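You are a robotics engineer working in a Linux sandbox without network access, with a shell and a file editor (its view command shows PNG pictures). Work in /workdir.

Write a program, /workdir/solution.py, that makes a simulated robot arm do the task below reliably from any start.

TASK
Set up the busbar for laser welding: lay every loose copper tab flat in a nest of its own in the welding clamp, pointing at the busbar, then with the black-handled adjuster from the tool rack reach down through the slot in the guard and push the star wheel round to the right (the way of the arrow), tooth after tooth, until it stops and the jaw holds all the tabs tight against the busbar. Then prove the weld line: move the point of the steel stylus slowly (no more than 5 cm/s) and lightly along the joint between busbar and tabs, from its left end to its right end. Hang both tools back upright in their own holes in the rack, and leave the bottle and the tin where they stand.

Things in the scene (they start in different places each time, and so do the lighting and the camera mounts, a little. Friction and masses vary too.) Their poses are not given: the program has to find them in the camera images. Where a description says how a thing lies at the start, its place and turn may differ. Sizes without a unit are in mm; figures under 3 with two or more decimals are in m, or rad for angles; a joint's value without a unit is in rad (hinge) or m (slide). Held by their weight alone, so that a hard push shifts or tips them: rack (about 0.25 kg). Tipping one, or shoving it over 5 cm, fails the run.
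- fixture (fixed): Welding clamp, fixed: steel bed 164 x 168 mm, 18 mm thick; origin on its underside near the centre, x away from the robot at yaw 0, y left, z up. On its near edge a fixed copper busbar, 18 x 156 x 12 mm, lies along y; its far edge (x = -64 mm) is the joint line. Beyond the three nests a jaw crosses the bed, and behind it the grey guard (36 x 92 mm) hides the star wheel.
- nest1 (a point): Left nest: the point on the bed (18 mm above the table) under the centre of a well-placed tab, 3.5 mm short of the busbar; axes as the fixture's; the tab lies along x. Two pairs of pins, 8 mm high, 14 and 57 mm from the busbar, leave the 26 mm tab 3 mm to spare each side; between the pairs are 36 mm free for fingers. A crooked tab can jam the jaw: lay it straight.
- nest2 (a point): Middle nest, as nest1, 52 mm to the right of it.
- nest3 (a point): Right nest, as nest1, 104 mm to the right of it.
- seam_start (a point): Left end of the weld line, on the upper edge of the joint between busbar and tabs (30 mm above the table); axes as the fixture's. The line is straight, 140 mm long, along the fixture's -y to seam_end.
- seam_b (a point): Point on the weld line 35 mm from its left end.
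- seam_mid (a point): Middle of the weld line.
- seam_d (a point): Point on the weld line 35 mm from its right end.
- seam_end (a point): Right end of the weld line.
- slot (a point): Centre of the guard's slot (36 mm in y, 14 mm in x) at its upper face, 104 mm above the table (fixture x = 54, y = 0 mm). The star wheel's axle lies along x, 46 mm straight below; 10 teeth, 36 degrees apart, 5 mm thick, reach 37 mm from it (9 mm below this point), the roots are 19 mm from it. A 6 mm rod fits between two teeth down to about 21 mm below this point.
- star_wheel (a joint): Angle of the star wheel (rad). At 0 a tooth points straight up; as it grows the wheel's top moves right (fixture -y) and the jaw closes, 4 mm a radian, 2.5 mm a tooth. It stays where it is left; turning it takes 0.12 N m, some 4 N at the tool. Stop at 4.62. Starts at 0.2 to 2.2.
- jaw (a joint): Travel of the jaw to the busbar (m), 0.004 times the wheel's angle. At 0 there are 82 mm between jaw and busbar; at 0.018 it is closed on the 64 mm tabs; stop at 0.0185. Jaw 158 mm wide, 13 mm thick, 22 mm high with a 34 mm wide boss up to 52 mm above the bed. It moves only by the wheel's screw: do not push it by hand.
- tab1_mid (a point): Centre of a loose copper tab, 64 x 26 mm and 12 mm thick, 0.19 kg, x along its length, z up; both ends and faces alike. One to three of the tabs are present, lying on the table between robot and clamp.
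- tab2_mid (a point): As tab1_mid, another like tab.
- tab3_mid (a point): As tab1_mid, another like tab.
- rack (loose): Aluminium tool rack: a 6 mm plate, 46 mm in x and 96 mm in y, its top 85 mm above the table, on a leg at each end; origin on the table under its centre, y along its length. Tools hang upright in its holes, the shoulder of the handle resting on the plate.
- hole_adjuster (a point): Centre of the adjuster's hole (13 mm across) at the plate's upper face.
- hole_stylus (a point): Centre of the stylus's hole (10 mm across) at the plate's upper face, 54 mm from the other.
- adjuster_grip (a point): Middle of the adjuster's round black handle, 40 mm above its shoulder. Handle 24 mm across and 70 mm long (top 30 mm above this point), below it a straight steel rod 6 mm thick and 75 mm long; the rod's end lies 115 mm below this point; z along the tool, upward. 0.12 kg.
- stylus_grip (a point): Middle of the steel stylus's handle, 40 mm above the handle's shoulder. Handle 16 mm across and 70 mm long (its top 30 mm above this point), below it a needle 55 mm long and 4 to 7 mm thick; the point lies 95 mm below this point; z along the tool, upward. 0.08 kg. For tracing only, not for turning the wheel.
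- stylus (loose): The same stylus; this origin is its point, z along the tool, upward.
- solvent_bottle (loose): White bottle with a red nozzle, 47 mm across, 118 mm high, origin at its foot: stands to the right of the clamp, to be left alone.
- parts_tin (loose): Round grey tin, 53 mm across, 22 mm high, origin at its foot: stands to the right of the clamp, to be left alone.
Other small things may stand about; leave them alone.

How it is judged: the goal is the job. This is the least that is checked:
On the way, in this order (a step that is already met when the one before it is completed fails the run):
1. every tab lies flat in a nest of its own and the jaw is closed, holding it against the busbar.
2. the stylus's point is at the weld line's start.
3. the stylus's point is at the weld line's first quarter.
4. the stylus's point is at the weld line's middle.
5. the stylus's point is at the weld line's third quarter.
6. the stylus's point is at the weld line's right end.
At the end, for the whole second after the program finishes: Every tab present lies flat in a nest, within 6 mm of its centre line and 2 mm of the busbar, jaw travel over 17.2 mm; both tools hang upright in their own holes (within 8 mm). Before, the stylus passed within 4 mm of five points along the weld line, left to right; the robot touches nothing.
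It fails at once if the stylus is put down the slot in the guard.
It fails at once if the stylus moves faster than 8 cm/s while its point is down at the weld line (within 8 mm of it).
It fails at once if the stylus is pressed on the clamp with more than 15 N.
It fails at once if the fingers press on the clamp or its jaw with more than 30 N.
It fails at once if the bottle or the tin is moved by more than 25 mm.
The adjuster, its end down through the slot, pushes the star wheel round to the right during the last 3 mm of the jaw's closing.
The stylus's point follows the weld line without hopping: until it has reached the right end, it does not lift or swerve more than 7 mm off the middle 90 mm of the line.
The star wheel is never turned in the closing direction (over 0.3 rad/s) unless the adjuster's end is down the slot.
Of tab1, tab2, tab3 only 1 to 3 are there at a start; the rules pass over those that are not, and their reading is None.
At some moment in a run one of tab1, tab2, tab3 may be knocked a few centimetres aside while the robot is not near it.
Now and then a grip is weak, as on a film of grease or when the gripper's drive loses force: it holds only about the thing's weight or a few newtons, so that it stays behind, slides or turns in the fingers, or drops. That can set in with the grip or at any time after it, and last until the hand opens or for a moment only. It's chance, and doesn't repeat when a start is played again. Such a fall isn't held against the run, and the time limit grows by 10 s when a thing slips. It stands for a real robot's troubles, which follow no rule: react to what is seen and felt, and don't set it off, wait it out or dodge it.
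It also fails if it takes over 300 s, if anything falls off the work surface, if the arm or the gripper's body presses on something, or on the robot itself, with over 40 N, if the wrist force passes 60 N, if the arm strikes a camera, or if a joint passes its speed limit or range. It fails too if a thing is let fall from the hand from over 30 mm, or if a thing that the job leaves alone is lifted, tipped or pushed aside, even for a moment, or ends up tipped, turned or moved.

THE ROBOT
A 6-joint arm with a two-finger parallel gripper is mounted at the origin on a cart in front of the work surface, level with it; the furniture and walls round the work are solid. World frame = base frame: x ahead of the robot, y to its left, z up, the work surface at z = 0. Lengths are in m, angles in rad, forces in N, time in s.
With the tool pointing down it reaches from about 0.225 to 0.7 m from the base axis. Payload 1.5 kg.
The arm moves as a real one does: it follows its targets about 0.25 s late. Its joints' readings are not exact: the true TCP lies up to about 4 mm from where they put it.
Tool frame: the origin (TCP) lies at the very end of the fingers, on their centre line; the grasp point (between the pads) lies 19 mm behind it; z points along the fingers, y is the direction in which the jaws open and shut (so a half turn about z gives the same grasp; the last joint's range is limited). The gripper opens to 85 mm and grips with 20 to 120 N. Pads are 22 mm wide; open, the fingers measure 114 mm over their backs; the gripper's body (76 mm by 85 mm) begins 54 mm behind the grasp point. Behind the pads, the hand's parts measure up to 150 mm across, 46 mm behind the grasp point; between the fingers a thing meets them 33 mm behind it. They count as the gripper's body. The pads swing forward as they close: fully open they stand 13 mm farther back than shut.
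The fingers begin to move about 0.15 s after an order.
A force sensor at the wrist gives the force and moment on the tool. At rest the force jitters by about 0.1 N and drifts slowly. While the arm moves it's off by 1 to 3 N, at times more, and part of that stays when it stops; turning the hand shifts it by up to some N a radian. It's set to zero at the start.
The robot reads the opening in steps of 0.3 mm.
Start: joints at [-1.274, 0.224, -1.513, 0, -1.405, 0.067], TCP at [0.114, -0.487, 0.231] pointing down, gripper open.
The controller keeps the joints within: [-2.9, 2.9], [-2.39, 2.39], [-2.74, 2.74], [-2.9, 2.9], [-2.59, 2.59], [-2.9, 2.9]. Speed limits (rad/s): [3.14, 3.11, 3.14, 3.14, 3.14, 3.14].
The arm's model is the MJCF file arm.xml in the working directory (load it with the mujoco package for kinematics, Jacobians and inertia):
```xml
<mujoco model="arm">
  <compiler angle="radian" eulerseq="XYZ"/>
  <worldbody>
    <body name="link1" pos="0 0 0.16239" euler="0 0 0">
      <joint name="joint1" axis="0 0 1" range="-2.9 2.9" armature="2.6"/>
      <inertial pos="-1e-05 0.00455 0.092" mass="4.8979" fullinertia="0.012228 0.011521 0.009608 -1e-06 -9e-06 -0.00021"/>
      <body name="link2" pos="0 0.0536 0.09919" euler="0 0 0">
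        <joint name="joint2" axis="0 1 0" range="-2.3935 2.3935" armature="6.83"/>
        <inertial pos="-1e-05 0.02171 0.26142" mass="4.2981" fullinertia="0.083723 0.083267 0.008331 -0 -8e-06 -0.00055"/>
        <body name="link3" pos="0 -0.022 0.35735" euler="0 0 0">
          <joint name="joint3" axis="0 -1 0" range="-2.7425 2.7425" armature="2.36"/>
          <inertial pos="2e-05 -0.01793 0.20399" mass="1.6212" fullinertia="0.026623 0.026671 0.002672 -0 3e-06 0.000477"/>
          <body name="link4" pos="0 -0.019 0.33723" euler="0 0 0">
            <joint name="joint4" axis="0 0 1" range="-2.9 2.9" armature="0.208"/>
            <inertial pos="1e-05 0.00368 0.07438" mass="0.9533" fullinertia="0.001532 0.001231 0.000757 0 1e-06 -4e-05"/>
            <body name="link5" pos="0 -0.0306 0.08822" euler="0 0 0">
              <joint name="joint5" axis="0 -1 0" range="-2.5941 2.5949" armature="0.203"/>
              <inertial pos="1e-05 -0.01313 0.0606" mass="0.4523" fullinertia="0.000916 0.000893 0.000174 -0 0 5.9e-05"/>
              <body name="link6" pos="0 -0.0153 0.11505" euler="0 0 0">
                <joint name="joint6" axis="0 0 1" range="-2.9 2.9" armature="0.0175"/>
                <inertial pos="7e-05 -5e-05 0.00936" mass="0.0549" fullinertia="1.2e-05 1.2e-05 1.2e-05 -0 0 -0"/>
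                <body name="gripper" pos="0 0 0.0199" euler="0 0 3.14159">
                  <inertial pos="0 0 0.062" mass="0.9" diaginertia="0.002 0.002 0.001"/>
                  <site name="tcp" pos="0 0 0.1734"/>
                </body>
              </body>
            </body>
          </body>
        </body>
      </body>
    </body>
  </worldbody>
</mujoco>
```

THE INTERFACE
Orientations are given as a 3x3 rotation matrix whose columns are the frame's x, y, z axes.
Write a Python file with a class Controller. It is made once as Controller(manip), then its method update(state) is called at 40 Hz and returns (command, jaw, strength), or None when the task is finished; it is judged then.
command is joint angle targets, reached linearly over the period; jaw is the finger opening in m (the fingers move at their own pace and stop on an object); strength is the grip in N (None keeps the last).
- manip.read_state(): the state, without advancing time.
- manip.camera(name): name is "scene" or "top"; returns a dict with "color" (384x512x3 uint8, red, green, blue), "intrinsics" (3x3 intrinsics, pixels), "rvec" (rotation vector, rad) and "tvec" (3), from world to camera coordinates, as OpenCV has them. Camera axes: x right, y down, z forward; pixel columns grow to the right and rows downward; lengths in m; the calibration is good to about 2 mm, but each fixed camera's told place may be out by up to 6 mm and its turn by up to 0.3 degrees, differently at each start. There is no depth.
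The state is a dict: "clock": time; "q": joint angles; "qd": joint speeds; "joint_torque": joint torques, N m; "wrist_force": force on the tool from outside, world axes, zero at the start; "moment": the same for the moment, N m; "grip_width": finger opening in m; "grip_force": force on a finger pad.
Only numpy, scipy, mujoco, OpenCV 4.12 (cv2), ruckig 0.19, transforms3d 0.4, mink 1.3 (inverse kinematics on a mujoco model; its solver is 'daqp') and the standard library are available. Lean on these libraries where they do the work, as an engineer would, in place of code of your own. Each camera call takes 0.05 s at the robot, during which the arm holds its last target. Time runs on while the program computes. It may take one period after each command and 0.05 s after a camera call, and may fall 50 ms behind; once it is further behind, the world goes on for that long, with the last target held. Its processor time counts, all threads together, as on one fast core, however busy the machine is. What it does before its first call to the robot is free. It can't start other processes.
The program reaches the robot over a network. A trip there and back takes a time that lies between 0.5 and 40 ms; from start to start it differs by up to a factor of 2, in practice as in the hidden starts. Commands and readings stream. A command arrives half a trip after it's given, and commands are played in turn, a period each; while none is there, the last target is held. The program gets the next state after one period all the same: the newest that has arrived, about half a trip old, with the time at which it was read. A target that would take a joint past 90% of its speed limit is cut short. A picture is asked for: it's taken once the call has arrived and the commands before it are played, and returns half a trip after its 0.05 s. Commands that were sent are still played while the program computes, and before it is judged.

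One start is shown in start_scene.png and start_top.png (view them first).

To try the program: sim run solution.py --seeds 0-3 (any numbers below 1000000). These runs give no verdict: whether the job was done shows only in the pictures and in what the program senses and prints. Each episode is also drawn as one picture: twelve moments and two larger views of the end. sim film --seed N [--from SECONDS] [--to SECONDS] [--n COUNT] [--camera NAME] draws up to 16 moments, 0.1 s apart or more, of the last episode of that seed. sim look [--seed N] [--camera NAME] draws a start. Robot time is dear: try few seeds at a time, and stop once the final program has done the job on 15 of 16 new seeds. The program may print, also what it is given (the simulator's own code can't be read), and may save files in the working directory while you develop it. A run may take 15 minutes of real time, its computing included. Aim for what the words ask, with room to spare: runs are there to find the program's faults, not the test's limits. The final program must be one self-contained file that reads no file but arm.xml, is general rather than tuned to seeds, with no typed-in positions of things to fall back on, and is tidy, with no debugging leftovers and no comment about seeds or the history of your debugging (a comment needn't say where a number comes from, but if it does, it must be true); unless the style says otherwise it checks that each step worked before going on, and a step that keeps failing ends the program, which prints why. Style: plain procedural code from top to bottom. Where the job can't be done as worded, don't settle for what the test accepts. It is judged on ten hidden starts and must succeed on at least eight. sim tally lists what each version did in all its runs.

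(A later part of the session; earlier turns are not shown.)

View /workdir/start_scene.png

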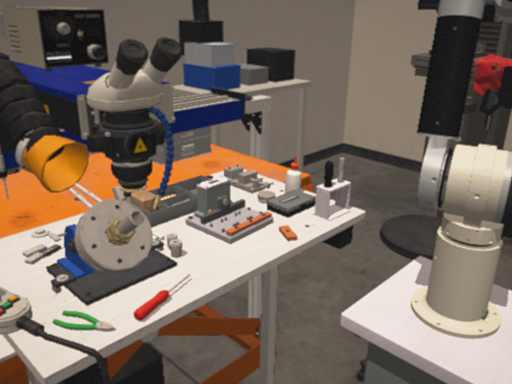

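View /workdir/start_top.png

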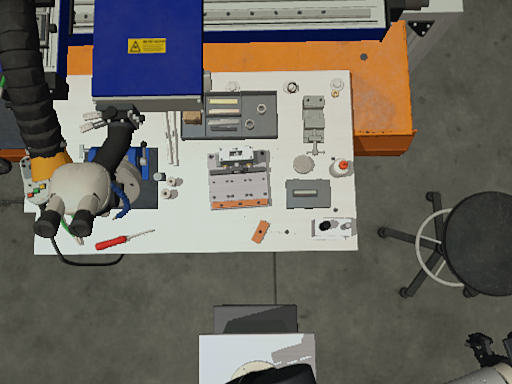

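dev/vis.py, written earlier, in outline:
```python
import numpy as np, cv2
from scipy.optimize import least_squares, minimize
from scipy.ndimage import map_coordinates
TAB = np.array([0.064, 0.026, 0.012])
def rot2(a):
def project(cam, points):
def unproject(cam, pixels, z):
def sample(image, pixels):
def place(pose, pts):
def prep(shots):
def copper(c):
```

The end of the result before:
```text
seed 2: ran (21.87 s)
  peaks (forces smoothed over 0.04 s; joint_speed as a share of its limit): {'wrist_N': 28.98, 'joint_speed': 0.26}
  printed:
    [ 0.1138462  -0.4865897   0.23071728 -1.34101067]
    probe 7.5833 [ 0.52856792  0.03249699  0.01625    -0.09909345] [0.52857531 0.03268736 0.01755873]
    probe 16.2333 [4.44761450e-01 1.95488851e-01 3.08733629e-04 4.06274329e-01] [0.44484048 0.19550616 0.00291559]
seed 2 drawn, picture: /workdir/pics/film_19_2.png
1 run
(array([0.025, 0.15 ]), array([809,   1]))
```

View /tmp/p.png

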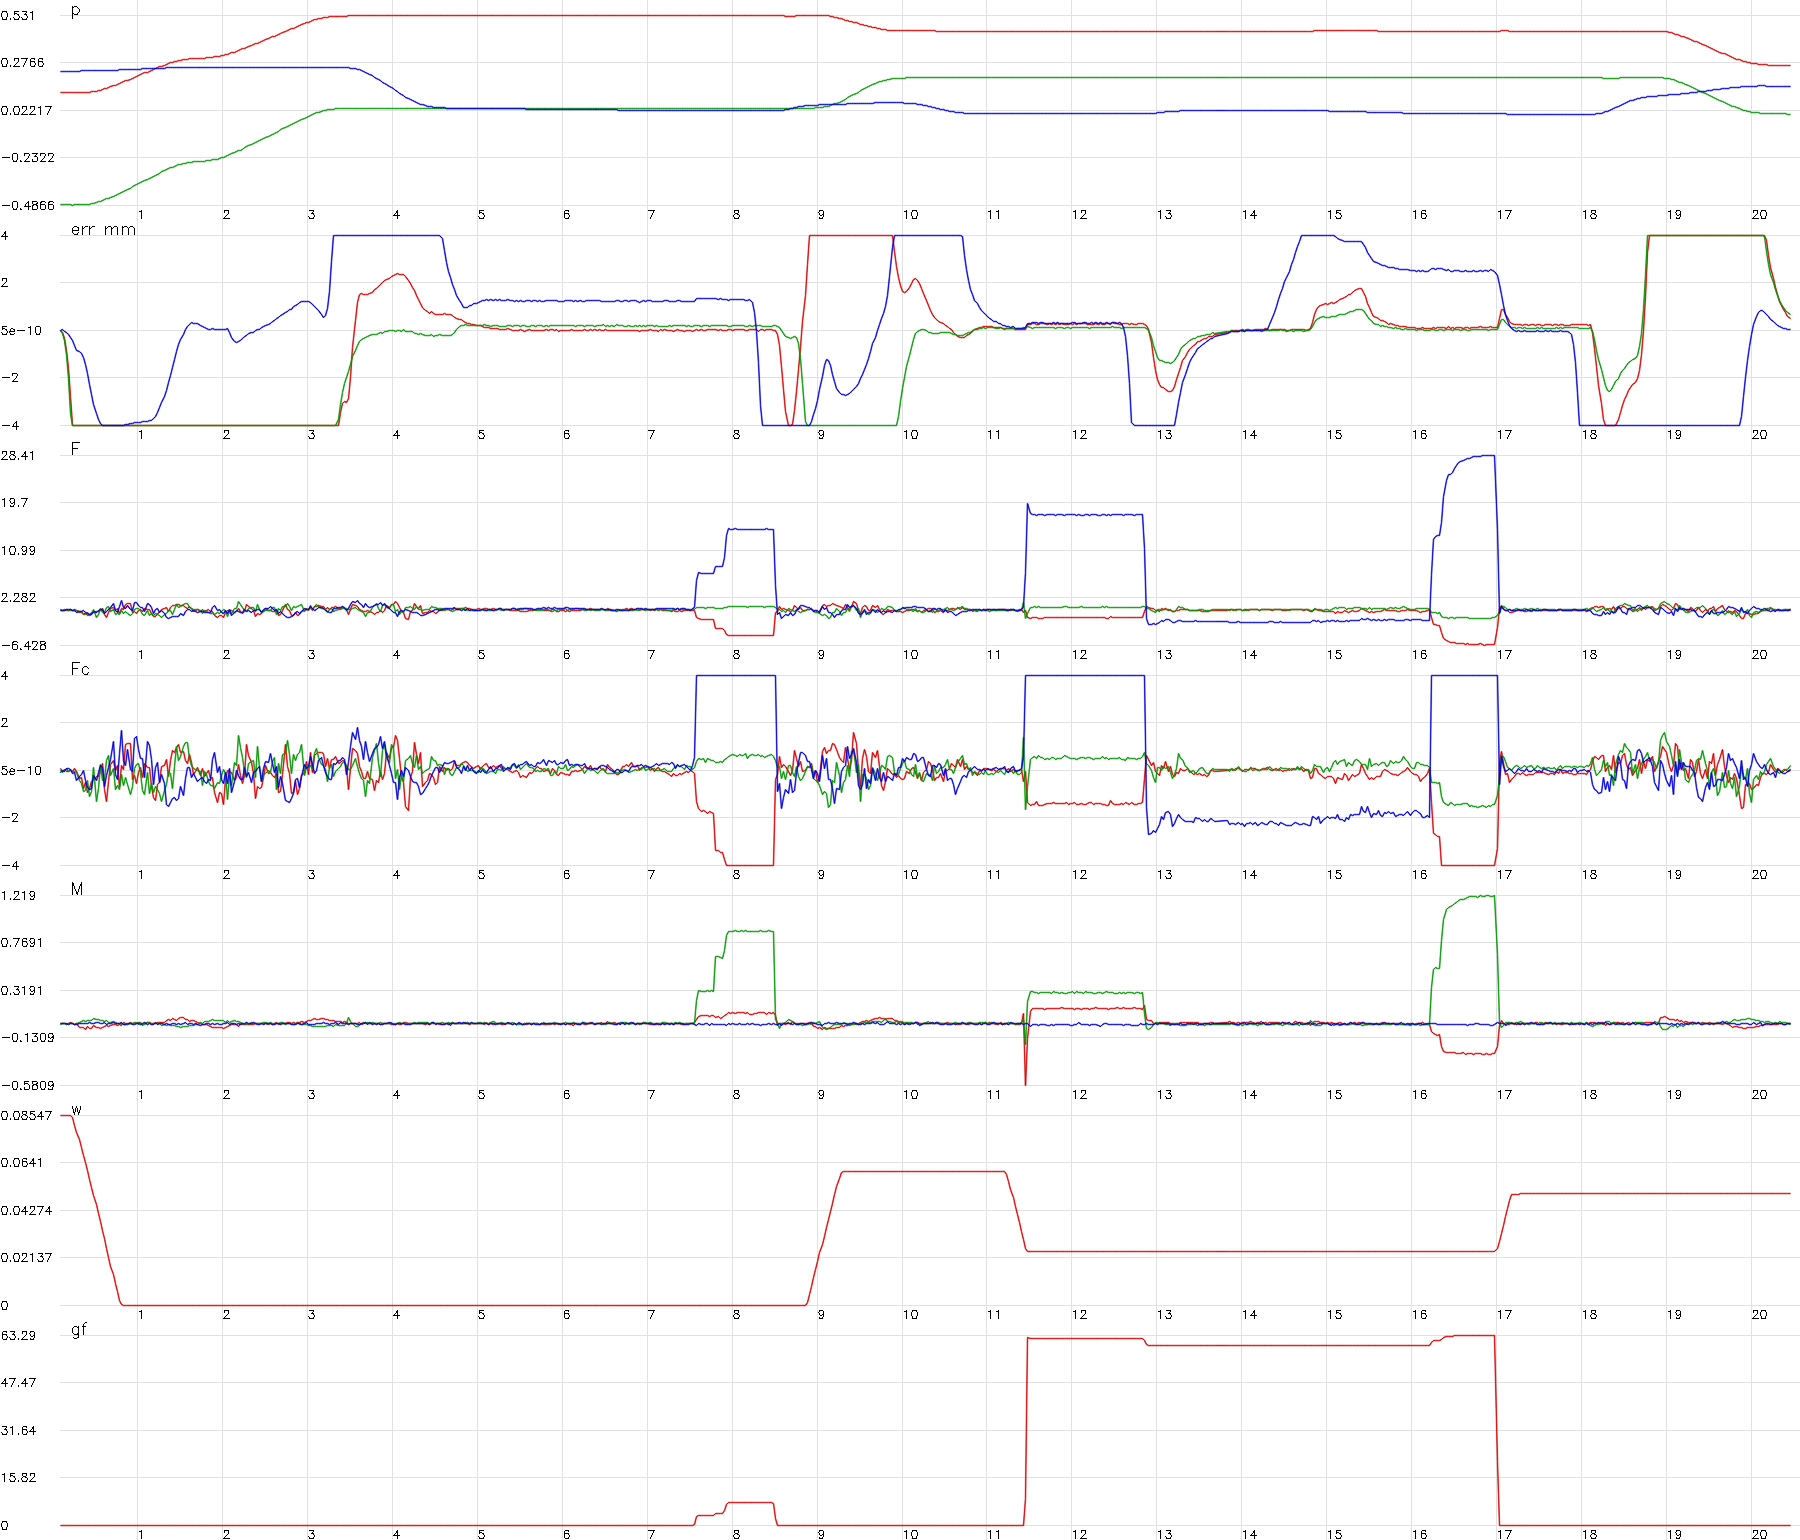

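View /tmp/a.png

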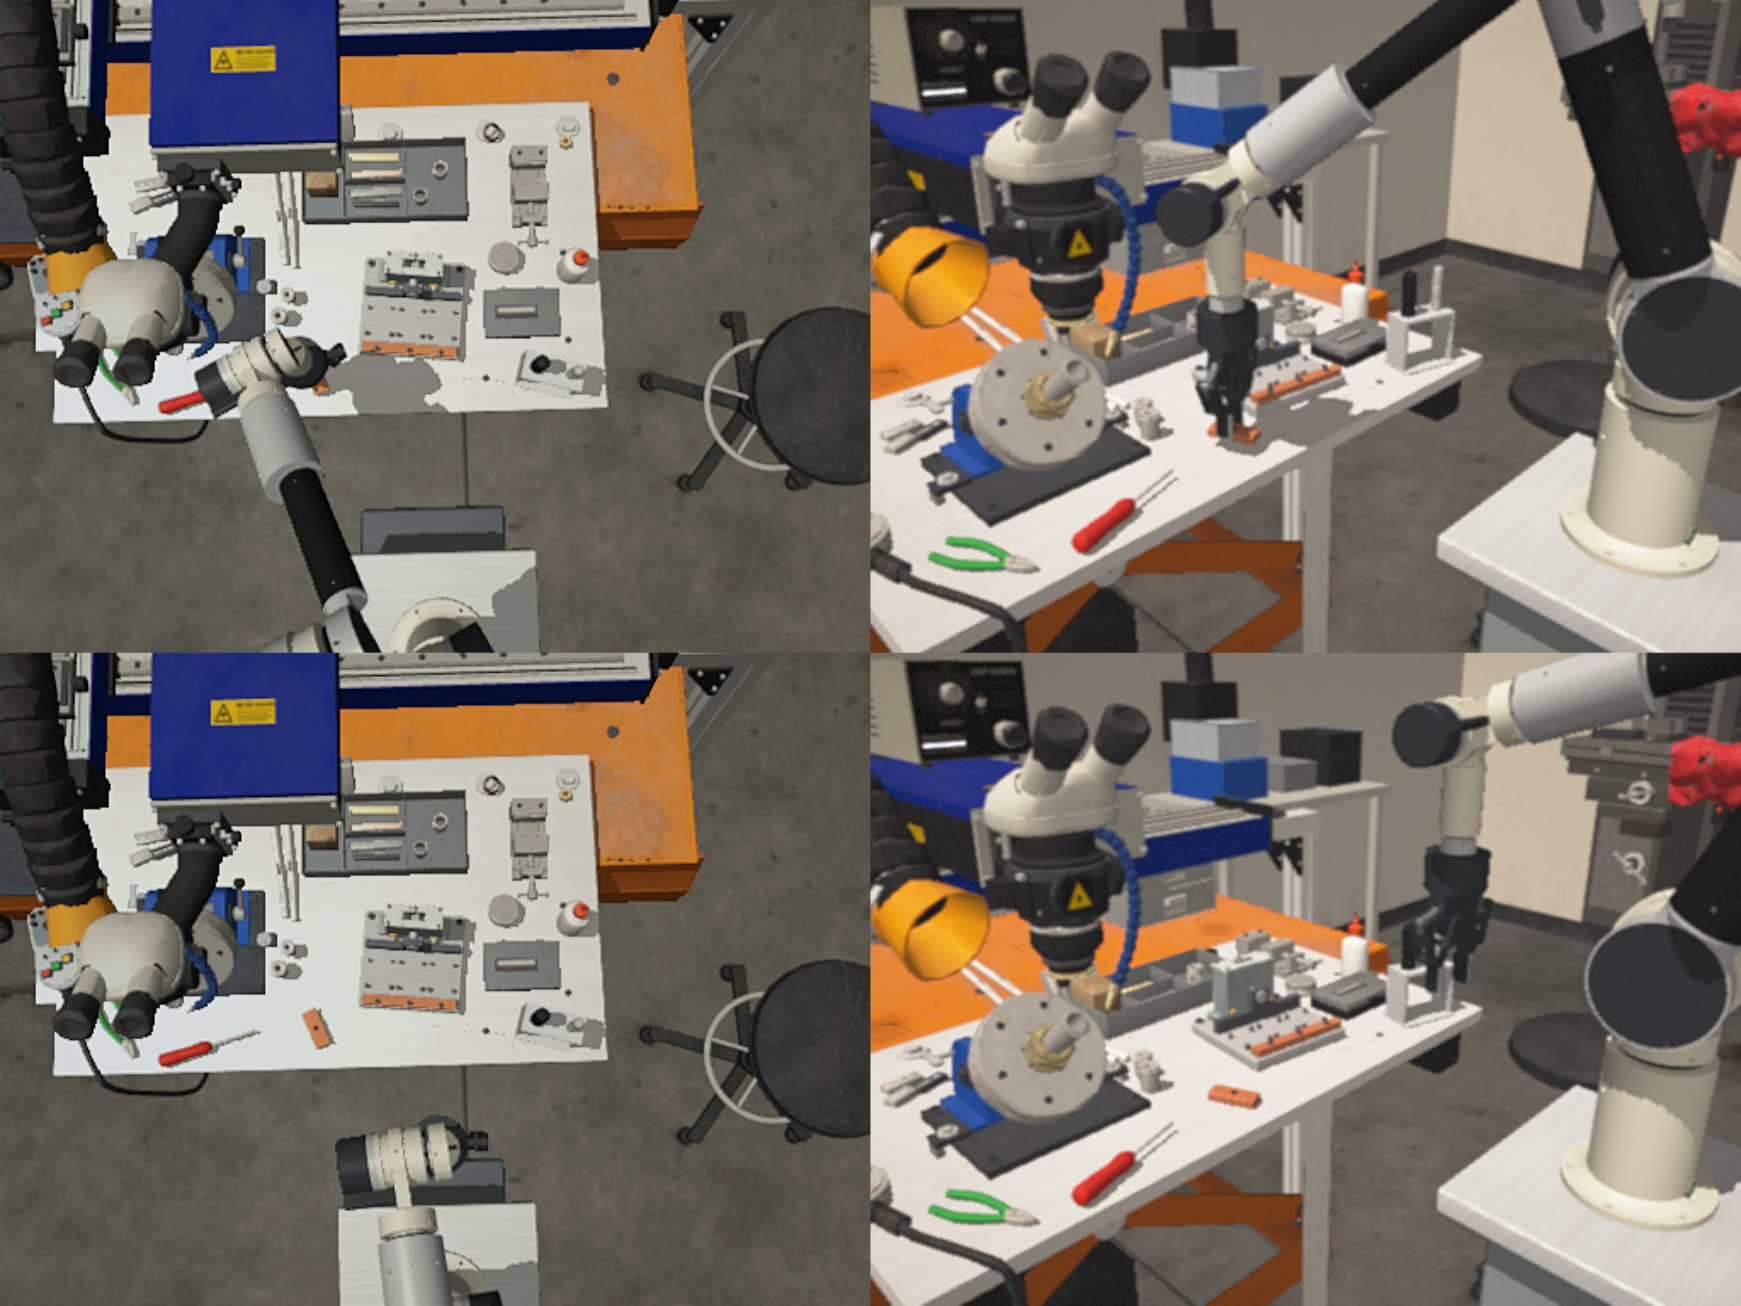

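```bash
cd /workdir; python -c "
import pickle,numpy as np
np.set_printoptions(suppress=True,linewidth=200,precision=2)
L,P=pickle.load(open('data/exp1.pkl','rb'))
for a,b in ((7.45,8.0),(8.15,8.7),(11.35,11.6),(12.55,14.3),(16.1,16.6)):
  for l in L[(L[:,0]>a)&(L[:,0]<b)]: print('%.3f'%l[0],l[1:7]*1e3,l[7:10],l[10:13],l[13]*1e3,round(l[14],1))
  print()
print(L[-1,15:21])
"
```

```text
7.458 [528.57  32.5   16.87 528.56  32.66  18.09] [-0.08  0.17  0.15] [ 0.    0.01 -0.01] 0.0 0.0
7.483 [528.57  32.5   16.75 528.53  32.67  17.96] [-0.11  0.15  0.06] [ 0.    0.   -0.01] 0.0 0.0
7.508 [528.57  32.5   16.62 528.53  32.65  17.82] [-0.03  0.14 -0.03] [ 0. -0. -0.] 0.0 0.0
7.533 [528.57  32.5   16.5  528.52  32.64  17.7 ] [-0.05  0.04  0.21] [-0. -0. -0.] 0.0 0.0
7.558 [528.57  32.5   16.37 528.54  32.67  17.58] [-0.14  0.09  0.53] [ 0.01 -0.   -0.01] 0.0 0.2
7.583 [528.57  32.5   16.25 528.58  32.69  17.56] [-1.34  0.36  5.45] [ 0.04  0.22 -0.01] 0.0 2.7
7.608 [528.57  32.5   16.25 528.56  32.69  17.56] [-1.63  0.5   6.9 ] [0.07 0.31 0.  ] 0.0 3.3
7.633 [528.57  32.5   16.25 528.59  32.66  17.58] [-1.76  0.45  6.65] [ 0.08  0.3  -0.01] 0.0 3.3
7.658 [528.57  32.5   16.25 528.56  32.68  17.57] [-1.69  0.48  6.76] [ 0.07  0.3  -0.01] 0.0 3.3
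7.683 [528.57  32.5   16.25 528.55  32.68  17.56] [-1.75  0.32  6.7 ] [0.07 0.31 0.  ] 0.0 3.3
7.708 [528.57  32.5   16.25 528.58  32.67  17.57] [-1.84  0.49  6.68] [ 0.08  0.31 -0.  ] 0.0 3.3
7.733 [528.57  32.5   16.25 528.58  32.66  17.57] [-1.74  0.43  6.7 ] [ 0.07  0.3  -0.01] 0.0 3.3
7.758 [528.57  32.5   16.25 528.58  32.68  17.59] [-1.8   0.39  6.68] [ 0.08  0.31 -0.  ] 0.0 3.3
7.783 [528.57  32.5   16.25 528.58  32.7   17.57] [-1.82  0.41  6.73] [ 0.08  0.3  -0.01] 0.0 3.3
7.808 [528.57  32.5   16.25 528.58  32.67  17.57] [-3.4   0.33  7.88] [ 0.06  0.63 -0.  ] 0.0 3.9
7.833 [528.57  32.5   16.25 528.54  32.68  17.53] [-3.39  0.32  7.91] [ 0.06  0.63 -0.01] 0.0 3.9
7.858 [528.57  32.5   16.25 528.58  32.68  17.56] [-3.47  0.34  8.03] [ 0.05  0.63 -0.01] 0.0 3.9
7.883 [528.57  32.5   16.25 528.54  32.67  17.55] [-3.46  0.3   7.94] [ 0.06  0.62 -0.01] 0.0 3.9
7.908 [528.57  32.5   16.25 528.55  32.68  17.52] [-3.78  0.44  9.63] [ 0.08  0.69 -0.01] 0.0 4.8
7.933 [528.57  32.5   16.25 528.57  32.67  17.54] [-4.51  0.47 13.59] [ 0.09  0.83 -0.02] 0.0 6.7
7.958 [528.57  32.5   16.25 528.57  32.64  17.51] [-4.65  0.58 14.86] [ 0.11  0.88 -0.  ] 0.0 7.4
7.983 [528.57  32.5   16.25 528.59  32.66  17.52] [-4.66  0.6  14.76] [ 0.1   0.87 -0.01] 0.0 7.3

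8.158 [528.57  32.5   16.25 528.56  32.66  17.51] [-4.65  0.69 14.77] [ 0.1   0.88 -0.  ] 0.0 7.3
8.183 [528.57  32.5   16.25 528.54  32.65  17.51] [-4.65  0.49 14.78] [ 0.11  0.88 -0.  ] 0.0 7.3
8.208 [528.57  32.5   16.27 528.59  32.67  17.54] [-4.68  0.6  14.73] [ 0.09  0.87 -0.01] 0.0 7.3
8.233 [528.57  32.5   16.42 528.59  32.66  17.55] [-4.69  0.64 14.83] [0.09 0.88 0.  ] 0.0 7.3
8.258 [528.57  32.5   16.81 528.59  32.69  17.53] [-4.67  0.61 14.72] [ 0.1   0.87 -0.01] 0.0 7.3
8.283 [528.57  32.5   17.58 528.58  32.68  17.53] [-4.61  0.63 14.78] [ 0.1   0.87 -0.01] 0.0 7.3
8.308 [528.57  32.5   18.85 528.52  32.67  17.47] [-4.67  0.65 14.73] [ 0.1   0.87 -0.  ] 0.0 7.3
8.333 [528.57  32.5   20.72 528.58  32.67  17.53] [-4.74  0.55 14.69] [ 0.1   0.88 -0.02] 0.0 7.3
8.358 [528.57  32.5   23.12 528.57  32.65  17.52] [-4.73  0.62 14.73] [ 0.11  0.87 -0.01] 0.0 7.3
8.383 [528.57  32.5   25.93 528.56  32.66  17.51] [-4.77  0.53 14.84] [ 0.11  0.88 -0.01] 0.0 7.3
8.408 [528.57  32.5   29.02 528.59  32.66  17.55] [-4.6   0.58 14.86] [ 0.09  0.88 -0.01] 0.0 7.3
8.433 [528.57  32.5   32.26 528.58  32.66  17.53] [-4.73  0.61 14.83] [ 0.1   0.88 -0.  ] 0.0 7.3
8.458 [528.57  32.5   35.54 528.6   32.66  17.54] [-4.67  0.65 14.74] [ 0.1   0.88 -0.01] 0.0 7.3
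8.483 [528.57  32.5   38.73 528.55  32.69  17.51] [-4.65  0.58 14.74] [ 0.11  0.88 -0.  ] 0.0 7.3
8.508 [528.57  32.5   41.7  528.54  32.67  17.56] [-0.41  0.39  4.52] [ 0.08  0.04 -0.01] 0.0 2.3
8.533 [528.57  32.5   44.33 528.37  32.65  17.79] [-0.21  0.12 -0.9 ] [-0.01  0.02 -0.01] 0.0 0.0
8.558 [528.57  32.5   46.49 527.91  32.61  18.47] [ 0.58  0.14 -0.56] [ 0.   -0.04 -0.  ] 0.0 0.0
8.583 [528.57  32.5   48.07 527.01  32.47  19.55] [ 0.1  -0.35 -1.63] [-0.    0.   -0.01] 0.0 0.0
8.608 [528.57  32.5   49.09 526.05  32.35  21.14] [ 0.24 -0.08 -1.15] [0. 0. 0.] 0.0 0.0
8.633 [528.57  32.5   49.66 525.13  32.24  23.09] [ 0.15 -0.41 -0.81] [-0.01  0.01  0.  ] 0.0 0.0
8.658 [528.57  32.5   49.93 524.48  32.16  25.37] [-0.07  0.18 -0.98] [ 0.01  0.04 -0.  ] 0.0 0.0
8.683 [528.57  32.5   50.   524.33  32.13  28.05] [-0.22  0.17 -0.39] [-0.    0.03  0.  ] 0.0 0.0

11.358 [444.76 195.49   2.56 444.78 195.54   2.64] [-0.05 -0.21 -0.02] [-0.    0.01  0.  ] 40.59 0.0
11.383 [444.76 195.49   2.56 444.79 195.54   2.62] [ 0.04 -0.18 -0.04] [-0.    0.01  0.  ] 36.96 0.0
11.408 [444.76 195.49   2.56 444.79 195.54   2.62] [ 0.01 -0.11  0.07] [ 0.    0.01 -0.  ] 33.0 0.0
11.433 [444.76 195.49   2.56 444.79 195.59   2.64] [-0.48  1.37  0.57] [ 0.09  0.04 -0.01] 29.37 0.0
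11.458 [444.76 195.49   2.56 444.78 195.54   2.65] [-0.07 -1.66  6.79] [-0.58 -0.2   0.  ] 25.41 8.7
11.483 [444.76 195.49   2.56 445.   195.62   2.84] [-1.35 -0.68 19.49] [-0.14  0.21  0.  ] 24.09 62.4
11.508 [444.76 195.49   2.56 444.99 195.6    2.82] [-1.51  0.46 17.73] [ 0.12  0.31 -0.02] 24.09 62.1
11.533 [444.76 195.49   2.56 445.02 195.57   2.86] [-1.45  0.51 17.48] [ 0.15  0.3  -0.01] 24.09 62.1
11.558 [444.76 195.49   2.56 445.02 195.59   2.86] [-1.45  0.56 17.48] [ 0.15  0.3  -0.01] 24.09 62.1
11.583 [444.76 195.49   2.56 445.01 195.6    2.86] [-1.33  0.47 17.36] [ 0.14  0.29 -0.01] 24.09 62.1

12.558 [444.76 195.49   2.56 445.01 195.59   2.86] [-1.47  0.52 17.47] [ 0.14  0.3  -0.01] 24.09 62.1
12.583 [444.76 195.49   2.58 445.   195.57   2.84] [-1.42  0.46 17.43] [ 0.15  0.29 -0.01] 24.09 62.1
12.608 [444.76 195.49   2.73 445.02 195.59   2.85] [-1.45  0.44 17.37] [ 0.15  0.29 -0.01] 24.09 62.1
12.633 [444.76 195.49   3.12 445.03 195.61   2.86] [-1.37  0.41 17.42] [ 0.14  0.29 -0.01] 24.09 62.1
12.658 [444.76 195.49   3.89 445.02 195.59   2.83] [-1.43  0.51 17.47] [ 0.15  0.29 -0.01] 24.09 62.1
12.683 [444.76 195.49   5.13 445.01 195.6    2.86] [-1.47  0.5  17.45] [ 0.15  0.29 -0.01] 24.09 62.1
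12.708 [444.76 195.49   6.76 445.02 195.6    2.87] [-1.37  0.47 17.48] [ 0.14  0.29 -0.01] 24.09 62.1
12.733 [444.76 195.49   8.67 445.01 195.6    2.84] [-1.47  0.48 17.39] [ 0.15  0.29 -0.01] 24.09 62.1
12.758 [444.76 195.49  10.72 445.   195.59   2.83] [-1.46  0.44 17.49] [ 0.14  0.3  -0.01] 24.09 62.1
12.783 [444.76 195.49  12.79 445.02 195.58   2.85] [-1.43  0.47 17.44] [ 0.15  0.29 -0.02] 24.09 62.1
12.808 [444.76 195.49  14.75 445.03 195.59   2.86] [-1.43  0.47 17.46] [0.14 0.29 0.  ] 24.09 62.1
12.833 [444.76 195.49  16.49 445.02 195.58   2.85] [-1.39  0.55 17.47] [ 0.14  0.29 -0.01] 24.09 62.1
12.858 [444.76 195.49  17.87 445.01 195.59   2.88] [-0.35  0.72 11.21] [ 0.17  0.1  -0.01] 24.09 61.5
12.883 [444.76 195.49  18.79 444.95 195.55   2.94] [ 0.63  0.28 -1.59] [ 0.04 -0.05  0.  ] 24.09 60.0
12.908 [444.76 195.49  19.3  444.76 195.46   3.26] [ 0.44  0.18 -2.72] [ 0.03 -0.05 -0.  ] 24.09 59.9
12.933 [444.76 195.49  19.51 444.25 195.18   3.8 ] [ 0.21 -0.01 -2.66] [ 0.03 -0.04 -0.01] 24.09 59.9
12.958 [444.76 195.49  19.56 443.62 194.83   4.67] [ 0.32 -0.31 -2.54] [ 0. -0. -0.] 24.09 59.9
12.983 [444.76 195.49  19.56 443.04 194.58   5.78] [-0.05 -0.54 -2.64] [-0.    0.02  0.01] 24.09 59.9
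13.008 [444.76 195.49  19.56 442.67 194.34   7.1 ] [-0.14  0.1  -2.48] [ 0.    0.01 -0.  ] 24.09 59.9
13.033 [444.76 195.49  19.56 442.45 194.22   8.46] [-0.24  0.12 -2.3 ] [0.01 0.01 0.  ] 24.09 59.9
13.058 [444.76 195.49  19.56 442.34 194.19   9.83] [ 0.19 -0.01 -1.95] [ 0.02 -0.   -0.  ] 24.09 59.9
13.083 [444.76 195.49  19.56 442.33 194.18  11.11] [ 0.05  0.14 -2.07] [ 0.01 -0.    0.  ] 24.09 59.9
13.108 [444.76 195.49  19.56 442.27 194.13  12.21] [ 0.35  0.05 -1.8 ] [ 0.01 -0.01 -0.  ] 24.09 59.9
13.133 [444.76 195.49  19.56 442.19 194.12  13.14] [-0.05  0.14 -1.75] [ 0.01 -0.    0.  ] 24.09 59.9
13.158 [444.76 195.49  19.56 442.17 194.08  13.96] [ 0.14 -0.1  -1.86] [ 0.   -0.02 -0.01] 24.09 59.9
13.183 [444.76 195.49  19.56 442.21 194.12  14.67] [-0.2  -0.34 -2.38] [-0.    0.   -0.01] 24.09 59.9
13.208 [444.76 195.49  19.56 442.37 194.22  15.32] [-0.26 -0.2  -2.25] [-0.    0.01 -0.  ] 24.09 59.9
13.233 [444.76 195.49  19.56 442.67 194.33  15.99] [-0.12  0.08 -2.06] [-0.    0.   -0.01] 24.09 59.9
13.258 [444.76 195.49  19.56 442.92 194.47  16.49] [-0.14  0.68 -1.87] [ 0.   -0.01 -0.  ] 24.09 59.9
13.283 [444.76 195.49  19.56 443.19 194.65  16.94] [ 0.07  0.47 -2.02] [ 0.01 -0.01  0.01] 24.09 59.9
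13.308 [444.76 195.49  19.56 443.46 194.79  17.36] [-0.01  0.45 -2.07] [ 0.02 -0.02 -0.  ] 24.09 59.9
13.333 [444.76 195.49  19.56 443.64 194.89  17.67] [-0.01  0.16 -2.15] [ 0.01 -0.01 -0.  ] 24.09 59.9
13.358 [444.76 195.49  19.56 443.8  194.96  17.93] [ 0.05  0.09 -2.17] [ 0.01 -0.01 -0.  ] 24.09 59.9
13.383 [444.76 195.49  19.56 443.95 195.04  18.18] [-0.01 -0.11 -2.17] [ 0.01 -0.01  0.01] 24.09 59.9
13.408 [444.76 195.49  19.56 444.03 195.08  18.34] [-0.11 -0.05 -2.19] [ 0.01 -0.01  0.01] 24.09 59.9
13.433 [444.76 195.49  19.56 444.12 195.12  18.48] [-0.18 -0.03 -2.19] [ 0.01 -0.   -0.01] 24.09 59.9
13.458 [444.76 195.49  19.56 444.17 195.14  18.61] [-0.14 -0.16 -2.  ] [ 0.01 -0.01  0.  ] 24.09 59.9
13.483 [444.76 195.49  19.56 444.26 195.2   18.77] [-0.19 -0.08 -2.04] [ 0.01 -0.02  0.  ] 24.09 59.9
13.508 [444.76 195.49  19.56 444.29 195.23  18.84] [-0.14  0.07 -2.03] [ 0.   -0.01 -0.01] 24.09 59.9
13.533 [444.76 195.49  19.56 444.36 195.25  18.93] [-0.22  0.09 -2.18] [ 0.01 -0.01 -0.  ] 24.09 59.9
13.558 [444.76 195.49  19.56 444.39 195.26  18.99] [-0.2  -0.02 -2.08] [ 0.   -0.01  0.  ] 24.09 59.9
13.583 [444.76 195.49  19.56 444.41 195.29  19.06] [-0.27 -0.14 -2.19] [ 0.   -0.01  0.01] 24.09 59.9
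13.608 [444.76 195.49  19.56 444.48 195.32  19.13] [-0.23 -0.14 -2.18] [ 0.   -0.01 -0.  ] 24.09 59.9
13.633 [444.76 195.49  19.56 444.5  195.32  19.2 ] [-0.02 -0.07 -2.06] [ 0.01 -0.01 -0.  ] 24.09 59.9
13.658 [444.76 195.49  19.56 444.51 195.37  19.21] [-0.03  0.07 -2.1 ] [ 0.02 -0.01  0.  ] 24.09 59.9
13.683 [444.76 195.49  19.56 444.57 195.36  19.28] [-0.05  0.03 -2.16] [-0. -0.  0.] 24.09 59.9
13.833 [444.76 195.49  19.56 444.67 195.42  19.42] [-0.02  0.02 -2.13] [ 0.01 -0.   -0.  ] 24.09 59.9
13.858 [444.76 195.49  19.56 444.68 195.43  19.46] [ 0.03 -0.08 -2.31] [ 0.02 -0.01  0.  ] 24.09 59.9
13.883 [444.76 195.49  19.56 444.74 195.47  19.49] [ 0.01  0.07 -2.26] [ 0.01 -0.   -0.  ] 24.09 59.9
13.908 [444.76 195.49  19.56 444.73 195.42  19.5 ] [-0.03  0.02 -2.24] [ 0.01 -0.01 -0.  ] 24.09 59.9
13.933 [444.76 195.49  19.56 444.72 195.43  19.49] [ 0.08 -0.02 -2.3 ] [ 0.   -0.01 -0.01] 24.09 59.9
13.958 [444.76 195.49  19.56 444.73 195.45  19.51] [ 0.05  0.15 -2.2 ] [ 0.01 -0.02 -0.  ] 24.09 59.9
13.983 [444.76 195.49  19.56 444.75 195.48  19.53] [ 0.02  0.01 -2.31] [ 0.   -0.    0.01] 24.09 59.9
14.008 [444.76 195.49  19.56 444.76 195.43  19.52] [-0.07 -0.04 -2.27] [ 0.01 -0.01 -0.  ] 24.09 59.9
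14.033 [444.76 195.49  19.56 444.73 195.45  19.5 ] [ 0.03 -0.05 -2.38] [ 0.01 -0.    0.01] 24.09 59.9
14.058 [444.76 195.49  19.56 444.76 195.48  19.55] [ 0.01 -0.08 -2.24] [ 0.01 -0.01 -0.  ] 24.09 59.9
14.083 [444.76 195.49  19.56 444.77 195.45  19.55] [-0.03  0.03 -2.27] [ 0.01 -0.01  0.  ] 24.09 59.9
14.108 [444.76 195.49  19.56 444.74 195.45  19.54] [ 0.12  0.06 -2.23] [ 0.02 -0.    0.  ] 24.09 59.9
14.133 [444.76 195.49  19.56 444.75 195.46  19.52] [ 0.04 -0.01 -2.27] [ 0.01 -0.01  0.  ] 24.09 59.9
14.158 [444.76 195.49  19.56 444.76 195.46  19.55] [ 0.06  0.03 -2.23] [ 0. -0. -0.] 24.09 59.9
14.183 [444.76 195.49  19.56 444.79 195.45  19.55] [-0.01  0.03 -2.32] [ 0.01 -0.01 -0.  ] 24.09 59.9
14.208 [444.76 195.49  19.56 444.77 195.48  19.55] [-0.02 -0.02 -2.31] [ 0.02 -0.01  0.01] 24.09 59.9
14.233 [444.76 195.49  19.56 444.77 195.44  19.55] [ 0.01  0.02 -2.22] [ 0.02 -0.01 -0.  ] 24.09 59.9
14.258 [444.76 195.49  19.56 444.76 195.48  19.55] [ 0.04  0.01 -2.26] [0.01 0.   0.01] 24.09 59.9
14.283 [444.76 195.49  19.56 444.81 195.45  19.57] [ 0.04  0.02 -2.3 ] [ 0.02 -0.   -0.01] 24.09 59.9

16.108 [444.76 195.49   1.56 444.83 195.5    4.04] [-0.47  0.22 -1.84] [ 0.   -0.02 -0.  ] 24.09 59.9
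16.133 [444.76 195.49   1.31 444.86 195.5    3.8 ] [-0.34  0.25 -1.98] [ 0.01 -0.01 -0.  ] 24.09 59.9
16.158 [444.76 195.49   1.06 444.81 195.47   3.51] [-0.33  0.21 -2.01] [-0.   -0.01 -0.01] 24.09 59.9
16.183 [444.76 195.49   0.81 444.81 195.48   3.28] [-0.17  0.19 -1.92] [-0.01 -0.01 -0.  ] 24.09 59.9
16.208 [444.76 195.49   0.56 444.82 195.49   3.05] [ 0.08  0.13 -2.02] [-0.01 -0.01  0.01] 24.09 59.9
16.233 [444.76 195.49   0.31 444.84 195.51   2.92] [-1.38 -0.51  6.58] [-0.07  0.34 -0.  ] 24.09 60.8
16.258 [444.76 195.49   0.31 444.85 195.49   2.89] [-2.68 -0.52 12.9 ] [-0.1   0.52  0.01] 24.09 61.5
16.283 [444.76 195.49   0.31 444.83 195.48   2.85] [-2.72 -0.52 13.5 ] [-0.1   0.54  0.  ] 24.09 61.6
16.308 [444.76 195.49   0.31 444.86 195.48   2.89] [-2.79 -0.57 13.7 ] [-0.11  0.52 -0.01] 24.09 61.6
16.333 [444.76 195.49   0.31 444.85 195.51   2.88] [-2.79 -0.52 13.68] [-0.1   0.53 -0.01] 24.09 61.6
16.358 [444.76 195.49   0.31 444.87 195.51   2.89] [-4.09 -1.13 15.98] [-0.21  0.79 -0.  ] 24.09 61.9
16.383 [444.76 195.49   0.31 444.86 195.48   2.84] [-5.23 -1.39 20.77] [-0.26  0.98 -0.01] 24.09 62.4
16.408 [444.76 195.49   0.31 444.84 195.5    2.82] [-5.63 -1.45 23.81] [-0.27  1.08 -0.01] 24.09 62.8
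16.433 [444.76 195.49   0.31 444.9  195.51   2.84] [-5.77 -1.51 24.76] [-0.27  1.1  -0.01] 24.09 62.9
16.458 [444.76 195.49   0.31 444.82 195.5    2.78] [-5.9  -1.38 24.77] [-0.27  1.11 -0.01] 24.09 62.9
16.483 [444.76 195.49   0.31 444.85 195.47   2.78] [-5.88 -1.42 25.18] [-0.27  1.12 -0.01] 24.09 62.9
16.508 [444.76 195.49   0.31 444.85 195.5    2.82] [-5.94 -1.48 25.86] [-0.27  1.14 -0.01] 24.09 63.0
16.533 [444.76 195.49   0.31 444.88 195.5    2.8 ] [-6.06 -1.45 26.51] [-0.28  1.15 -0.01] 24.09 63.1
16.558 [444.76 195.49   0.31 444.85 195.5    2.8 ] [-6.12 -1.47 26.96] [-0.28  1.17 -0.01] 24.09 63.1
16.583 [444.76 195.49   0.31 444.85 195.47   2.79] [-6.16 -1.47 27.23] [-0.28  1.18 -0.01] 24.09 63.1

[ 0.13 -0.42 -2.3   0.   -1.26  0.13]
```

```bash
cd /workdir; cat > dev/vis2.py <<'E'
from vis import *
def handle_match(cam, centres, radius, cap):
    """Correlation of the picture with an upright handle standing at each of the centres."""
    centres=np.atleast_2d(centres)
    mid=project(cam,np.c_[centres,np.full(len(centres),.12)])
    offs=np.stack(np.meshgrid(np.arange(-9,10),np.arange(-9,10)),-1).reshape(-1,2)
    pix=np.round(mid)[:,None]+offs
    top=unproject(cam,pix,.155)-centres[:,None]; run=unproject(cam,pix,.085)-centres[:,None]-top
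    t=np.clip(-(top*run).sum(-1)/(run*run).sum(-1),0,1)
    off=np.linalg.norm(top+t[...,None]*run,axis=-1)
    soft=lambda d: np.clip(.5+d/.003,0,1)
    model=-soft(radius-off)+(soft(cap-np.linalg.norm(top,axis=-1)) if cap else 0)
    w=soft(radius+.005-off); w/=w.sum(1,keepdims=True)
    g=sample(cam['grey'],pix)
    g=g-(w*g).sum(1,keepdims=True); model=model-(w*model).sum(1,keepdims=True)
    cov=(w*g*model).sum(1); vm=(w*model*model).sum(1)
    return cov/np.sqrt(vm*((w*g*g).sum(1)+25)), cov/vm
def ortho(cam,img,x0,x1,y0,y1,z,res):
    X,Y=np.meshgrid(np.arange(x0,x1,res),np.arange(y0,y1,res),indexing='ij')
    uv=project(cam,np.stack([X,Y,X*0+z],-1)).astype(np.float32)
    return cv2.remap(img,uv[...,0],uv[...,1],cv2.INTER_LINEAR),np.stack([X,Y],-1)
def find_tools(cam):
    g,xy=ortho(cam,cam['grey'],.25,.7,-.4,.4,.12,.002)
    k=lambda d: cv2.getStructuringElement(cv2.MORPH_ELLIPSE,(d,d))
    ring=np.zeros((23,23),np.float32);cv2.circle(ring,(11,11),10,1,2)
    sc=cv2.filter2D(g,-1,ring/ring.sum())/(cv2.dilate(g,k(9))+20)
    a=xy[np.unravel_index(sc.argmax(),sc.shape)]
    def refine(p,r,cap):
        o=minimize(lambda q:-handle_match(cam,q,r,cap)[0][0],p,method='Nelder-Mead',options=dict(initial_simplex=p+np.array([[0,0],[.001,0],[0,.001]]),xatol=1e-4,fatol=1e-3))
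        return o.x,-o.fun
    a,sa=refine(a,.012,0)
    ang=np.radians(np.arange(0,360,1.5))
    cand=np.concatenate([a+r*np.c_[np.cos(ang),np.sin(ang)] for r in (.052,.054,.056)])
    m=handle_match(cam,cand,.008,.0068)[0]
    s,ss=refine(cand[m.argmax()],.008,.0068)
    other=m[np.linalg.norm(cand-s,axis=1)>.012].max()
    return a,s,sa,ss,other,sc.max(),sc[np.linalg.norm(xy-a,axis=-1)>.02].max()
E
cat > dev/t3.py <<'E'
import sys;sys.path.insert(0,'dev')
from vis2 import *
import pickle,time
ims=[]
for s in range(16):
    d=pickle.load(open(f'data/s{s}.pkl','rb'));c=prep(d['top'])
    t=time.time();a,st,*r=find_tools(c);t=time.time()-t
    v=a-st;yaw=np.arctan2(v[1],v[0])-np.pi/2;ctr=(a+st)/2
    tabs=[x for x in blobs(c) if abs(x[2][0]-.064)<.006 and abs(x[2][1]-.026)<.004 and x[0][0]<.6]
    tt=min(tabs,key=lambda t:t[0][1])
    print(s,a.round(4),st.round(4),'d %.1f yaw %.1f'%(np.linalg.norm(v)*1e3,np.degrees(yaw)),np.round(r,2),'%.2fs'%t,'tab in rack frame',((tt[0]-ctr)@rot2(yaw)*1e3).round(),round(np.degrees(tt[1]-yaw)%180))
    u=project(c,np.r_[ctr,.1]).astype(int);im=cv2.resize(d['top'][0]['color'][u[1]-18:u[1]+18,u[0]-24:u[0]+24,::-1],None,fx=10,fy=10,interpolation=cv2.INTER_CUBIC)
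    an=np.linspace(0,6.3,30)
    for p,r in ((a,.012),(st,.008)):
        for z in (.085,.155):
            q=(project(c,np.c_[p+r*np.c_[np.cos(an),np.sin(an)],an*0+z])-u+[24.5,18.5])*10
            cv2.polylines(im,[q.astype(np.int32)],True,(0,0,255),1)
    q=(project(c,place(np.r_[ctr,yaw],[[.023,.048,.085],[-.023,.048,.085],[-.023,-.048,.085],[.023,-.048,.085]]))-u+[24.5,18.5])*10
    cv2.polylines(im,[q.astype(np.int32)],True,(0,200,0),1)
    ims.append(im)
cv2.imwrite('/tmp/a.png',np.vstack([np.hstack(ims[i:i+4]) for i in range(0,16,4)]))
E
python dev/t3.py
```

View /tmp/a.png

```text
0 [ 0.4277 -0.1777] [ 0.4357 -0.2323] d 55.3 yaw 8.3 [0.9  0.87 0.23 2.83 1.72] 1.13s tab in rack frame [ 24. 154.] 173
1 [ 0.4266 -0.1397] [ 0.4245 -0.1952] d 55.5 yaw -2.1 [0.92 0.84 0.46 2.7  1.8 ] 0.26s tab in rack frame [-11. 134.] 174
2 [ 0.4428 -0.1636] [ 0.4288 -0.2171] d 55.3 yaw -14.6 [0.89 0.68 0.32 2.62 2.14] 0.46s tab in rack frame [-89. 376.] 38
3 [ 0.4309 -0.2031] [ 0.4207 -0.2568] d 54.6 yaw -10.8 [0.89 0.77 0.64 1.83 1.83] 0.44s tab in rack frame [-55. 390.] 40
4 [ 0.4301 -0.1747] [ 0.42   -0.2286] d 54.8 yaw -10.6 [0.9  0.94 0.66 2.44 1.91] 0.21s tab in rack frame [-20.  99.] 29
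5 [ 0.4264 -0.1766] [ 0.4125 -0.2294] d 54.6 yaw -14.8 [0.88 0.93 0.41 1.88 1.78] 0.44s tab in rack frame [-40. 165.] 29
6 [ 0.4422 -0.1587] [ 0.4378 -0.2135] d 54.9 yaw -4.7 [0.93 0.94 0.31 1.79 1.5 ] 0.59s tab in rack frame [ 54. 359.] 15
7 [ 0.4227 -0.1566] [ 0.4341 -0.2111] d 55.7 yaw 11.8 [0.91 0.91 0.35 2.17 1.84] 0.21s tab in rack frame [ 30. 155.] 176
8 [ 0.439  -0.1776] [ 0.4357 -0.233 ] d 55.4 yaw -3.5 [0.91 0.95 0.63 2.11 1.8 ] 0.53s tab in rack frame [-25. 106.] 177
9 [ 0.4278 -0.1139] [ 0.4424 -0.1671] d 55.2 yaw 15.3 [0.9  0.9  0.41 2.17 1.93] 0.41s tab in rack frame [ 66. 250.] 154
10 [ 0.43   -0.1922] [ 0.4414 -0.2461] d 55.0 yaw 11.9 [0.9  0.67 0.66 1.99 1.46] 3.48s tab in rack frame [ 47. 334.] 72
11 [ 0.4204 -0.1566] [ 0.4089 -0.2099] d 54.6 yaw -12.2 [0.9  0.81 0.23 3.08 2.07] 0.32s tab in rack frame [-33. 147.] 2
12 [ 0.4321 -0.1789] [ 0.4202 -0.2327] d 55.1 yaw -12.5 [0.9  0.93 0.65 2.07 1.79] 0.34s tab in rack frame [-40. 130.] 101
13 [ 0.4329 -0.153 ] [ 0.4172 -0.2062] d 55.4 yaw -16.5 [0.9  0.86 0.15 1.77 1.46] 0.20s tab in rack frame [-29. 137.] 33
14 [ 0.4174 -0.0823] [ 0.4254 -0.1366] d 54.9 yaw 8.4 [0.88 0.81 0.51 1.88 1.69] 0.57s tab in rack frame [ 18. 125.] 78
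15 [ 0.4213 -0.1577] [ 0.4171 -0.2127] d 55.2 yaw -4.3 [0.91 0.93 0.22 1.44 1.41] 1.43s tab in rack frame [  4. 151.] 92
```

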